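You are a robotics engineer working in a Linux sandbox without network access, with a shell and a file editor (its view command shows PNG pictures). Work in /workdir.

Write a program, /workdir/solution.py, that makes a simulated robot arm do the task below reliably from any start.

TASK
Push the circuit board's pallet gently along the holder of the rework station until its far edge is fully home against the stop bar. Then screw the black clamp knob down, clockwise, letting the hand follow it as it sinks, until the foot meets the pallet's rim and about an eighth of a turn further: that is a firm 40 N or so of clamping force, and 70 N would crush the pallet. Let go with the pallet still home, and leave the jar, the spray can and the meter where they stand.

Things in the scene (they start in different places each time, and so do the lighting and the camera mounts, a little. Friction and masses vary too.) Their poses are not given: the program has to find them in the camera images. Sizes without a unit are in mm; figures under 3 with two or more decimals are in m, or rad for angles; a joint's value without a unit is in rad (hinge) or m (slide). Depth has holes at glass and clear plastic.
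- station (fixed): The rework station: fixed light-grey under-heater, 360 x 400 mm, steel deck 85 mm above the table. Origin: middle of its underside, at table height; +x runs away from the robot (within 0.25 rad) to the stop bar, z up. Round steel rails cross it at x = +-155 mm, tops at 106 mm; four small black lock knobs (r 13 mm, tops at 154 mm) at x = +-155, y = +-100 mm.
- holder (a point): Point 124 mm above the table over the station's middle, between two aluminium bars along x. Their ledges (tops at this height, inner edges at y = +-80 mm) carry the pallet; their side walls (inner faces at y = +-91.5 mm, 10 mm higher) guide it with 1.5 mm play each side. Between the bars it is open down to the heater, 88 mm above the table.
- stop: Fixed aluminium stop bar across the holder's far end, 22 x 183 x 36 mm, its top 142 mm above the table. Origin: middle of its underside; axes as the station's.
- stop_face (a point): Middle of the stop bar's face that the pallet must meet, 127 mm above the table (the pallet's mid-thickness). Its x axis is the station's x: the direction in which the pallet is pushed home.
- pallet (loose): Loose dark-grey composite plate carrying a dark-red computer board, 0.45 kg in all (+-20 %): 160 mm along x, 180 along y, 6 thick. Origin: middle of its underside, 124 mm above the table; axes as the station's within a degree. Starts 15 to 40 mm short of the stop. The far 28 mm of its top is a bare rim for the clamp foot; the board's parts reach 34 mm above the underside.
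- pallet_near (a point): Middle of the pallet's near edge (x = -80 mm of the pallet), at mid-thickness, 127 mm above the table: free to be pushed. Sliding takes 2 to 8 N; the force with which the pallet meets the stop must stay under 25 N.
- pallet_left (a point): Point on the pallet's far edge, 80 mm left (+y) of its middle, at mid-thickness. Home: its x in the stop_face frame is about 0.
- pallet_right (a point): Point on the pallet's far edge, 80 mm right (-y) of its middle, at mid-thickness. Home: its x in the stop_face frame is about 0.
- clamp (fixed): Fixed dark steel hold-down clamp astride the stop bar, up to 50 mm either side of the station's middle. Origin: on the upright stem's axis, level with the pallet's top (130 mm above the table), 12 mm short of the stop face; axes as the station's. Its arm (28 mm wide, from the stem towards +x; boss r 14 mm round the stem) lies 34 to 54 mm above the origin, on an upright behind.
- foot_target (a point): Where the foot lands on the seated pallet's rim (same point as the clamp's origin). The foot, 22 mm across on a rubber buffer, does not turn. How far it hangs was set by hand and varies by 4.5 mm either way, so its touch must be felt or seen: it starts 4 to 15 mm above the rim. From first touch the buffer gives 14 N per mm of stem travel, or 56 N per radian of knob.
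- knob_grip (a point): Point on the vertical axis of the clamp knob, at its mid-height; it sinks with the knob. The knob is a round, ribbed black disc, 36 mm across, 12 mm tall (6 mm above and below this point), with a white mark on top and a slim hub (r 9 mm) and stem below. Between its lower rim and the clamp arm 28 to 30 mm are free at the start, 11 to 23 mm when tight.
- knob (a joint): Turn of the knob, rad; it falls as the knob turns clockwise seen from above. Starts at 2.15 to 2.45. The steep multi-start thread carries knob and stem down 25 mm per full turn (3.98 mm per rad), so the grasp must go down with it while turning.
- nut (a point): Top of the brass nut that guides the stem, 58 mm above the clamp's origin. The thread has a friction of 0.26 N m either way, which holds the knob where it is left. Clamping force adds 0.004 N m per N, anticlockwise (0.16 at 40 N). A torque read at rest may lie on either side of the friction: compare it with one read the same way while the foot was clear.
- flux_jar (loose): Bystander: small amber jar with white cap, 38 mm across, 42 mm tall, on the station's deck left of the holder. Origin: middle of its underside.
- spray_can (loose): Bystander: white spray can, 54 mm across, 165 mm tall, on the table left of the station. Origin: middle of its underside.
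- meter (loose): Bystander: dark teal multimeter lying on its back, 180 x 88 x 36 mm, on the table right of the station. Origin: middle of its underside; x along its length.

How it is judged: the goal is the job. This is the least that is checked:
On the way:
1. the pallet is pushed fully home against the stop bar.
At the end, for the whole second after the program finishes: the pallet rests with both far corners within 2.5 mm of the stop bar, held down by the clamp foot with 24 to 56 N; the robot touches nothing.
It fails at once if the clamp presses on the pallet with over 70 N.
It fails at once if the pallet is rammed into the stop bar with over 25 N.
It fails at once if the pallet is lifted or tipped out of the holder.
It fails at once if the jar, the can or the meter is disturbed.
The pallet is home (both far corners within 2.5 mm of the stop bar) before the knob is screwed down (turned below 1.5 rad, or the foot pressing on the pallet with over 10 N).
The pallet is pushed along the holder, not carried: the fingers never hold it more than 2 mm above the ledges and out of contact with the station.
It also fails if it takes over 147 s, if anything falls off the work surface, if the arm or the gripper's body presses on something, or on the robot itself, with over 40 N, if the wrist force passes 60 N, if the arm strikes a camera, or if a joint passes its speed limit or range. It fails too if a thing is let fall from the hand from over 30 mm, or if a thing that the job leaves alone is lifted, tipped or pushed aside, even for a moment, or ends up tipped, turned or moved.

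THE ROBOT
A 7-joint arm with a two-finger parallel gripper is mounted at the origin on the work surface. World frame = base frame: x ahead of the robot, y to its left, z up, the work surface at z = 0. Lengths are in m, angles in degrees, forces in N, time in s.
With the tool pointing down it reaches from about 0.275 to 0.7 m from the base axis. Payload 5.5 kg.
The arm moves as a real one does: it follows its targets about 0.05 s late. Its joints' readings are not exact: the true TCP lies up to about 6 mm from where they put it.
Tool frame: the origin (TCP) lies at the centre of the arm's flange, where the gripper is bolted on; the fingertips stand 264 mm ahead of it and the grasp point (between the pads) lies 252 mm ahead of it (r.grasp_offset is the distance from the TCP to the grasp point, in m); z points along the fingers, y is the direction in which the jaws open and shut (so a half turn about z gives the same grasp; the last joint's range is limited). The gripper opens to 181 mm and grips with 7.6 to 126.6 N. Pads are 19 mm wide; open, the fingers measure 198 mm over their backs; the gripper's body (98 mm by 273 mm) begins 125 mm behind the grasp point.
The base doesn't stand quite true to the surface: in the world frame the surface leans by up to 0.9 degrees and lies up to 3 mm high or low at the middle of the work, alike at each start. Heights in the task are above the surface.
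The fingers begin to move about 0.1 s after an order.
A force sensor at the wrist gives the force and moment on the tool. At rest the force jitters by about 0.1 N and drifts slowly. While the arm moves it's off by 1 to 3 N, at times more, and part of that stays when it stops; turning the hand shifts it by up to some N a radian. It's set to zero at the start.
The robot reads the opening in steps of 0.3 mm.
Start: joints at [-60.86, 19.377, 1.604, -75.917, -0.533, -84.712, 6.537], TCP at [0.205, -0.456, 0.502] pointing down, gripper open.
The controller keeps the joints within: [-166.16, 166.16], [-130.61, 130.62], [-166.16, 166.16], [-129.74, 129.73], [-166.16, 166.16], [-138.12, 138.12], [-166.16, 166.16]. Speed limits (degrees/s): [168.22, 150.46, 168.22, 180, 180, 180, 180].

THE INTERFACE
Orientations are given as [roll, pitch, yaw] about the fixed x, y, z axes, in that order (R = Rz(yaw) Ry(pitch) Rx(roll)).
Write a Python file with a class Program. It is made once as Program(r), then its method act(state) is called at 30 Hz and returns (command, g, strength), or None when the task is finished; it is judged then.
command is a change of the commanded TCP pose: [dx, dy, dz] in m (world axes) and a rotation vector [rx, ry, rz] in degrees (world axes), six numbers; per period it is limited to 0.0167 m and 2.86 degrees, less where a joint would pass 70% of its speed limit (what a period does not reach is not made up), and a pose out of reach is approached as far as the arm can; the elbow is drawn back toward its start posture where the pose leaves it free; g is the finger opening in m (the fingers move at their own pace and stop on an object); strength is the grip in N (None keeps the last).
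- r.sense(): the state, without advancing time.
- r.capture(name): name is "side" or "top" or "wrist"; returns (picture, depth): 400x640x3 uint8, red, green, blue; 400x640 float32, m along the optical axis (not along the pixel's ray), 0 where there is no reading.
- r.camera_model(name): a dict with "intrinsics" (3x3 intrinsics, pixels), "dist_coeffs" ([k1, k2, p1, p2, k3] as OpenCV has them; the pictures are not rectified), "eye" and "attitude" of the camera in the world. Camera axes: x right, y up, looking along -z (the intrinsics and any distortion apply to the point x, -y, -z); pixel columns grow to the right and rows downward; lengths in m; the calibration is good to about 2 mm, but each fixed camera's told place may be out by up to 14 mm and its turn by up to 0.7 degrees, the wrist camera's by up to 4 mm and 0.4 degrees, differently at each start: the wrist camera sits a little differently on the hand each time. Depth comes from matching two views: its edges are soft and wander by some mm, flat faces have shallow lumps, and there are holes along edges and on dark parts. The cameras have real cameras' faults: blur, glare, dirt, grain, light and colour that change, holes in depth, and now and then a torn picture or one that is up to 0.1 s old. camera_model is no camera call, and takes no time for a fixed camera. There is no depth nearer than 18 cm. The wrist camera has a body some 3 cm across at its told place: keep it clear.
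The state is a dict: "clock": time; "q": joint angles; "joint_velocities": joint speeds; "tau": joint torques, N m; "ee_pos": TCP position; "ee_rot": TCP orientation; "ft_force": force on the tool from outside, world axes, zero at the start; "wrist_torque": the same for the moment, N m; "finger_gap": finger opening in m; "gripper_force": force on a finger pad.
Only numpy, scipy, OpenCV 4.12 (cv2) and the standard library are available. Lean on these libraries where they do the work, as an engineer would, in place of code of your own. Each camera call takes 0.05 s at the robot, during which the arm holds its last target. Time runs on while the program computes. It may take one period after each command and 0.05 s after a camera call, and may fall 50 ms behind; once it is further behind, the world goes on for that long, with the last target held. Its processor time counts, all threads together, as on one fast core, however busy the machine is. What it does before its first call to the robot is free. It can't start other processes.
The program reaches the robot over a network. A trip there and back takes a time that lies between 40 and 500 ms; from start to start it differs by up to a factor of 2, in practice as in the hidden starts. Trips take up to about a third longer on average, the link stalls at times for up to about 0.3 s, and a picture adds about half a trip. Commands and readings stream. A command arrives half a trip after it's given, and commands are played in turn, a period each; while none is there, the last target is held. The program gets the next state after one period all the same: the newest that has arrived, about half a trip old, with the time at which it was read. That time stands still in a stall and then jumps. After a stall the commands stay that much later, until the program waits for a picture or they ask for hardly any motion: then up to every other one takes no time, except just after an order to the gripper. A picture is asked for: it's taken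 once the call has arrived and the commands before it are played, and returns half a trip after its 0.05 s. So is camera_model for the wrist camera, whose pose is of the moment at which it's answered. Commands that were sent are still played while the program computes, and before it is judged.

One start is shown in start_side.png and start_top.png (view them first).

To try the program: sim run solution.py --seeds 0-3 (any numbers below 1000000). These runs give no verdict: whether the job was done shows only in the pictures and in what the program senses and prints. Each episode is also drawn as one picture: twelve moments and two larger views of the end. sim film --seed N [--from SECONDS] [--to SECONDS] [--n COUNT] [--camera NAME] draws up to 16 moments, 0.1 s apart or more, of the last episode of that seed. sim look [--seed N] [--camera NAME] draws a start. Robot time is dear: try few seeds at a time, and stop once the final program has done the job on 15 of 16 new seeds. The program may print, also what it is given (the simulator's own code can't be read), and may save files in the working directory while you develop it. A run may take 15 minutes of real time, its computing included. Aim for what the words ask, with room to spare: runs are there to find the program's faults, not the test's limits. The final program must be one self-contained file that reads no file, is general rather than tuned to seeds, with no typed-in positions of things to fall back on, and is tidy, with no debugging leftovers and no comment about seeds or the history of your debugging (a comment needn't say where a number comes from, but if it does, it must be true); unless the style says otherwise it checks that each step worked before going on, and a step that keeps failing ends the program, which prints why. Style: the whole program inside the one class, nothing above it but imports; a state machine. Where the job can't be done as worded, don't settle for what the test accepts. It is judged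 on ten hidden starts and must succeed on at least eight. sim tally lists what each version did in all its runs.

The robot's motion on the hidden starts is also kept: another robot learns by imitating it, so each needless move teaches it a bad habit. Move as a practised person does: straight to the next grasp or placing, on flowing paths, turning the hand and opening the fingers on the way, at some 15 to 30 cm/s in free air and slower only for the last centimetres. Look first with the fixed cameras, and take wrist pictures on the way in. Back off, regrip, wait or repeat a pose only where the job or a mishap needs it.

View /workdir/start_side.png

View /workdir/start_top.png

```bash
cd /workdir; ls -la; sim --help; sim run --help; sim look --help; sim film --help; nproc; python3 -c "import matplotlib; print(matplotlib.__version__)"
```

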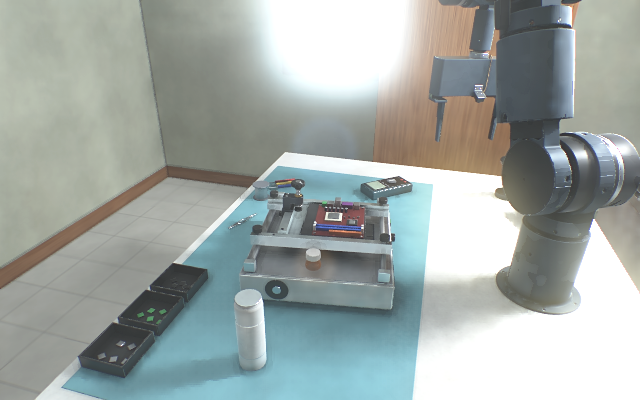

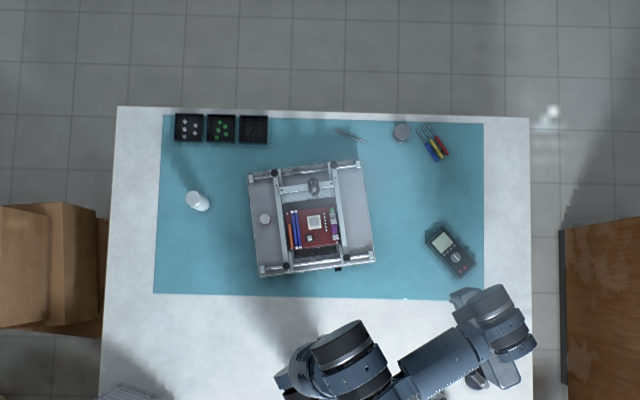

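```text
total 488
drwxr-xr-x  3 agent agent   4096 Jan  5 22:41 .
drwxr-xr-x 23 root  root    4096 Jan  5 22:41 ..
drwxr-xr-x  2 agent agent   4096 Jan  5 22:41 pics
-rw-r--r--  1 agent agent 234436 Jan  1  1970 start_side.png
-rw-r--r--  1 agent agent 245814 Jan  1  1970 start_top.png
usage: sim [-h] {run,look,film,tally} ...

positional arguments:
  {run,look,film,tally}

options:
  -h, --help            show this help message and exit
usage: sim run [-h] [--seeds SEEDS] [--film] program

positional arguments:
  program

options:
  -h, --help     show this help message and exit
  --seeds SEEDS
  --film
usage: sim look [-h] [--seed SEED] [--camera CAMERA]

options:
  -h, --help       show this help message and exit
  --seed SEED
  --camera CAMERA
usage: sim film [-h] [--seed SEED] [--from START] [--to STOP] [--n N]
                [--camera CAMERA]

options:
  -h, --help       show this help message and exit
  --seed SEED
  --from START
  --to STOP
  --n N
  --camera CAMERA
4
Traceback (most recent call last):
  File "<string>", line 1, in <module>
    import matplotlib; print(matplotlib.__version__)
    ^^^^^^^^^^^^^^^^^
ModuleNotFoundError: No module named 'matplotlib'
```

```bash
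cd /workdir; mkdir -p d; cat > probe0.py <<'E'
import numpy as np, pickle, time, os
class Program:
    def __init__(s,r): s.r=r
    def act(s,st):
        r=s.r; out={'st':st}
        print(st)
        for n in ('top','side','wrist'):
            im,d=r.capture(n); m=r.camera_model(n); out[n]=(im,d,m); print(n,m,r.sense()['clock'])
        print(r.grasp_offset,[a for a in dir(r) if not a.startswith('_')])
        pickle.dump(out,open('d/p0_%d.pkl'%(time.time_ns()),'wb'))
        return None
E
sim run probe0.py --seeds 0-5; ls d pics
```

```text
seed 0: ran (4.58 s)
  peaks (forces smoothed over 0.04 s; joint_speed as a share of its limit): {'wrist_N': 0.03, 'joint_speed': 0.0}
  printed:
    {'clock': 0.0, 'q': array([-60.85971029,  19.40467815,   1.6107351 , -75.94746954,
            -0.52715148, -84.71316576,   6.53859481]), 'joint_velocities': array([-0.08366879, -0.0384048 , -0.07031376, -0.01083071,  0.03978117,
            0.14248264,  0.00455766]), 'tau': array([-7.81421924e-01, -5.56267092e+01, -3.74281648e+00,  2.56430246e+01,
           -1.80325397e+00, -6.13785729e-02,  1.79143285e-02]), 'ee_pos': array([ 0.20473762, -0.45614011,  0.50205113]), 'ee_rot': array([-1.79996444e+02,  5.87722587e-02, -6.58299105e+01]), 'ft_force': array([0., 0., 0.]), 'wrist_torque': array([-0.00279954, -0.00181085, -0.00421096]), 'gripper_force': 0.0, 'finger_gap': 0.180762}
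    top {'intrinsics': array([[590. ,   0. , 324.4],
           [  0. , 590. , 206.8],
           [  0. ,   0. ,   1. ]]), 'dist_coeffs': array([0., 0., 0., 0., 0.]), 'eye': array([ 0.34390059, -0.02566321,  2.06883167]), 'attitude': array([  6.821749  ,   0.29794338, -90.74453985])} 0.5833
    side {'intrinsics': array([[428.545,   0.   , 320.6  ],
           [  0.   , 428.545, 201.545],
           [  0.   ,   0.   ,   1.   ]]), 'dist_coeffs': array([0., 0., 0., 0., 0.]), 'eye': array([0.30559236, 0.97178123, 0.64847511]), 'attitude': array([  63.20155967,   -0.40984971, -164.57607008])} 1.4583
    wrist {'intrinsics': array([[446.04,   0.  , 319.77],
           [  0.  , 446.04, 202.8 ],
           [  0.  ,   0.  ,   1.  ]]), 'dist_coeffs': array([0.1076, 0.    , 0.    , 0.    , 0.    ]), 'eye': array([ 0.23912587, -0.52314657,  0.48171343]), 'attitude': array([-1.22118053e+01, -2.89422525e-02, -1.55772273e+02])} 2.9083
    0.2525 ['MotionError', 'camera_model', 'capture', 'grasp_offset', 'sense']
seed 1: ran (3.92 s)
  peaks (forces smoothed over 0.04 s; joint_speed as a share of its limit): {'wrist_N': 0.03, 'joint_speed': 0.0}
  printed:
    {'clock': 0.0, 'q': array([-60.85897466,  19.40535233,   1.60970918, -75.94820179,
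            -0.52694367, -84.71121996,   6.53714077]), 'joint_velocities': array([-0.07135455, -0.00713104,  0.09034941,  0.06201973,  0.05035179,
            0.07856213,  0.0286835 ]), 'tau': array([-7.78796780e-01, -5.56071757e+01, -3.73342598e+00,  2.56662771e+01,
           -1.78585372e+00, -5.38763159e-02,  1.76084854e-02]), 'ee_pos': array([ 0.20473942, -0.45614355,  0.5020414 ]), 'ee_rot': array([-1.79996496e+02,  5.82322189e-02, -6.58287013e+01]), 'ft_force': array([0., 0., 0.]), 'wrist_torque': array([ 0.00415542, -0.0095074 ,  0.00281286]), 'gripper_force': 0.0, 'finger_gap': 0.180762}
    top {'intrinsics': array([[590. ,   0. , 324.4],
           [  0. , 590. , 206.8],
           [  0. ,   0. ,   1. ]]), 'dist_coeffs': array([0., 0., 0., 0., 0.]), 'eye': array([ 0.31629745, -0.01214069,  2.08322066]), 'attitude': array([  7.14756485,   0.86748915, -91.12500484])} 0.475
    side {'intrinsics': array([[428.545,   0.   , 320.6  ],
           [  0.   , 428.545, 201.545],
           [  0.   ,   0.   ,   1.   ]]), 'dist_coeffs': array([0., 0., 0., 0., 0.]), 'eye': array([0.30516732, 0.9852045 , 0.6639151 ]), 'attitude': array([  62.9535027 ,    1.80583632, -166.07351365])} 1.2417
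    wrist {'intrinsics': array([[446.04,   0.  , 319.77],
           [  0.  , 446.04, 202.8 ],
           [  0.  ,   0.  ,   1.  ]]), 'dist_coeffs': array([0.1076, 0.    , 0.    , 0.    , 0.    ]), 'eye': array([ 0.23912663, -0.52314637,  0.48171195]), 'attitude': array([-1.22118198e+01, -2.89618701e-02, -1.55772289e+02])} 2.425
    0.2525 ['MotionError', 'camera_model', 'capture', 'grasp_offset', 'sense']
seed 2: ran (4.05 s)
  peaks (forces smoothed over 0.04 s; joint_speed as a share of its limit): {'wrist_N': 0.03, 'joint_speed': 0.0}
  printed:
    {'clock': 0.0, 'q': array([-60.85798449,  19.40537751,   1.61018232, -75.94753814,
            -0.52774403, -84.71062978,   6.53763103]), 'joint_velocities': array([ 0.05303612,  0.02646792,  0.04989371, -0.0722228 ,  0.03995628,
            0.03559405,  0.00265271]), 'tau': array([-7.81774317e-01, -5.56251053e+01, -3.76262044e+00,  2.56428115e+01,
           -1.79790254e+00, -6.00528577e-02, -3.21430908e-03]), 'ee_pos': array([ 0.20475089, -0.45614479,  0.50204574]), 'ee_rot': array([-1.79996992e+02,  5.69345002e-02, -6.58276874e+01]), 'ft_force': array([0., 0., 0.]), 'wrist_torque': array([ 0.00104653,  0.0054598 , -0.00297361]), 'gripper_force': 0.0, 'finger_gap': 0.180762}
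    top {'intrinsics': array([[590. ,   0. , 324.4],
           [  0. , 590. , 206.8],
           [  0. ,   0. ,   1. ]]), 'dist_coeffs': array([0., 0., 0., 0., 0.]), 'eye': array([3.34539043e-01, 9.19557317e-04, 2.09778680e+00]), 'attitude': array([  7.29578234,  -0.54115831, -89.24805458])} 0.5167
    side {'intrinsics': array([[428.545,   0.   , 320.6  ],
           [  0.   , 428.545, 201.545],
           [  0.   ,   0.   ,   1.   ]]), 'dist_coeffs': array([0., 0., 0., 0., 0.]), 'eye': array([0.30333065, 0.99395276, 0.68710563]), 'attitude': array([  62.38750445,    0.94693623, -164.37491486])} 1.2583
    wrist {'intrinsics': array([[446.04,   0.  , 319.77],
           [  0.  , 446.04, 202.8 ],
           [  0.  ,   0.  ,   1.  ]]), 'dist_coeffs': array([0.1076, 0.    , 0.    , 0.    , 0.    ]), 'eye': array([ 0.2391256 , -0.52314796,  0.48171159]), 'attitude': array([-1.22118303e+01, -2.89562663e-02, -1.55772279e+02])} 2.5083
    0.2525 ['MotionError', 'camera_model', 'capture', 'grasp_offset', 'sense']
seed 3: ran (3.84 s)
  peaks (forces smoothed over 0.04 s; joint_speed as a share of its limit): {'wrist_N': 0.03, 'joint_speed': 0.0}
  printed:
    {'clock': 0.0, 'q': array([-60.85869797,  19.40524514,   1.60944756, -75.94762175,
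            -0.52595358, -84.71160757,   6.537863  ]), 'joint_velocities': array([ 0.00907941,  0.04308786, -0.0171905 , -0.05261594, -0.00084203,
           -0.0365966 , -0.00832898]), 'tau': array([-7.61942658e-01, -5.56167638e+01, -3.75242218e+00,  2.56249724e+01,
           -1.79841038e+00, -4.87150871e-02,  2.16852237e-02]), 'ee_pos': array([ 0.20474278, -0.45614171,  0.502045  ]), 'ee_rot': array([-1.79995573e+02,  5.80389963e-02, -6.58294903e+01]), 'ft_force': array([0., 0., 0.]), 'wrist_torque': array([-0.00276561, -0.0038447 , -0.00587921]), 'gripper_force': 0.0, 'finger_gap': 0.180762}
    top {'intrinsics': array([[590. ,   0. , 324.4],
           [  0. , 590. , 206.8],
           [  0. ,   0. ,   1. ]]), 'dist_coeffs': array([0., 0., 0., 0., 0.]), 'eye': array([ 0.34664809, -0.01537714,  2.09709998]), 'attitude': array([  5.99272627,   0.14687706, -88.64429866])} 0.5
    side {'intrinsics': array([[428.545,   0.   , 320.6  ],
           [  0.   , 428.545, 201.545],
           [  0.   ,   0.   ,   1.   ]]), 'dist_coeffs': array([0., 0., 0., 0., 0.]), 'eye': array([0.2848988 , 1.00328339, 0.65280736]), 'attitude': array([  65.36809604,    0.32979143, -165.19289277])} 1.15
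    wrist {'intrinsics': array([[446.04,   0.  , 319.77],
           [  0.  , 446.04, 202.8 ],
           [  0.  ,   0.  ,   1.  ]]), 'dist_coeffs': array([0.1076, 0.    , 0.    , 0.    , 0.    ]), 'eye': array([ 0.23912561, -0.52314745,  0.48171236]), 'attitude': array([-1.22118165e+01, -2.89616667e-02, -1.55772286e+02])} 2.3417
    0.2525 ['MotionError', 'camera_model', 'capture', 'grasp_offset', 'sense']
seed 4: ran (3.15 s)
  peaks (forces smoothed over 0.04 s; joint_speed as a share of its limit): {'wrist_N': 0.03, 'joint_speed': 0.0}
  printed:
    {'clock': 0.0, 'q': array([-60.85880129,  19.4053833 ,   1.60997458, -75.94703188,
            -0.52679021, -84.71165772,   6.53626662]), 'joint_velocities': array([-0.0238059 , -0.04092435, -0.03923232,  0.00902975,  0.03145525,
           -0.00222716, -0.00854732]), 'tau': array([-7.74764358e-01, -5.56409139e+01, -3.75956038e+00,  2.56463938e+01,
           -1.80729644e+00, -3.43373185e-02, -7.94631244e-03]), 'ee_pos': array([ 0.20474477, -0.45614507,  0.50204791]), 'ee_rot': array([-1.79996176e+02,  5.75605999e-02, -6.58274283e+01]), 'ft_force': array([0., 0., 0.]), 'wrist_torque': array([ 0.01092014, -0.0078433 ,  0.01172699]), 'gripper_force': 0.0, 'finger_gap': 0.180762}
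    top {'intrinsics': array([[590. ,   0. , 324.4],
           [  0. , 590. , 206.8],
           [  0. ,   0. ,   1. ]]), 'dist_coeffs': array([0., 0., 0., 0., 0.]), 'eye': array([ 0.3189958 , -0.02640449,  2.0830821 ]), 'attitude': array([  7.23223764,   0.79016054, -89.60524393])} 0.3667
    side {'intrinsics': array([[428.545,   0.   , 320.6  ],
           [  0.   , 428.545, 201.545],
           [  0.   ,   0.   ,   1.   ]]), 'dist_coeffs': array([0., 0., 0., 0., 0.]), 'eye': array([0.32022444, 0.95523585, 0.67874881]), 'attitude': array([  61.99951905,    0.3582281 , -166.87377341])} 0.8417
    wrist {'intrinsics': array([[446.04,   0.  , 319.77],
           [  0.  , 446.04, 202.8 ],
           [  0.  ,   0.  ,   1.  ]]), 'dist_coeffs': array([0.1076, 0.    , 0.    , 0.    , 0.    ]), 'eye': array([ 0.23912747, -0.52314553,  0.4817117 ]), 'attitude': array([-1.22118122e+01, -2.89615532e-02, -1.55772284e+02])} 1.7083
    0.2525 ['MotionError', 'camera_model', 'capture', 'grasp_offset', 'sense']
seed 5: ran (4.48 s)
  peaks (forces smoothed over 0.04 s; joint_speed as a share of its limit): {'wrist_N': 0.03, 'joint_speed': 0.0}
  printed:
    {'clock': 0.0, 'q': array([-60.85864255,  19.40460327,   1.6097833 , -75.94874358,
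            -0.52665047, -84.71258206,   6.53604381]), 'joint_velocities': array([-0.04076234, -0.07817566,  0.02503563, -0.01214345,  0.03627688,
           -0.09156738, -0.05737145]), 'tau': array([-7.66616958e-01, -5.56456582e+01, -3.74165756e+00,  2.56159813e+01,
           -1.81082132e+00, -6.49039866e-02,  2.58856805e-02]), 'ee_pos': array([ 0.2047389 , -0.4561339 ,  0.50204421]), 'ee_rot': array([-1.79996332e+02,  5.94128242e-02, -6.58272242e+01]), 'ft_force': array([0., 0., 0.]), 'wrist_torque': array([-0.00092288,  0.00247025,  0.00395984]), 'gripper_force': 0.0, 'finger_gap': 0.180762}
    top {'intrinsics': array([[590. ,   0. , 324.4],
           [  0. , 590. , 206.8],
           [  0. ,   0. ,   1. ]]), 'dist_coeffs': array([0., 0., 0., 0., 0.]), 'eye': array([ 0.33054358, -0.0028607 ,  2.07337858]), 'attitude': array([  6.78447029,  -0.24540525, -91.24012911])} 0.6
    side {'intrinsics': array([[428.545,   0.   , 320.6  ],
           [  0.   , 428.545, 201.545],
           [  0.   ,   0.   ,   1.   ]]), 'dist_coeffs': array([0., 0., 0., 0., 0.]), 'eye': array([0.28365553, 0.98106257, 0.67348036]), 'attitude': array([  63.70016981,    2.40231544, -165.39597898])} 1.55
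    wrist {'intrinsics': array([[446.04,   0.  , 319.77],
           [  0.  , 446.04, 202.8 ],
           [  0.  ,   0.  ,   1.  ]]), 'dist_coeffs': array([0.1076, 0.    , 0.    , 0.    , 0.    ]), 'eye': array([ 0.23912493, -0.52314837,  0.48171255]), 'attitude': array([-1.22118010e+01, -2.89618309e-02, -1.55772273e+02])} 2.9
    0.2525 ['MotionError', 'camera_model', 'capture', 'grasp_offset', 'sense']
6 run
d:
p0_1799213767310796146.pkl
p0_1799213767698343193.pkl
p0_1799213767699208344.pkl
p0_1799213767745472343.pkl
p0_1799213771489331622.pkl
p0_1799213772120799223.pkl

pics:
```

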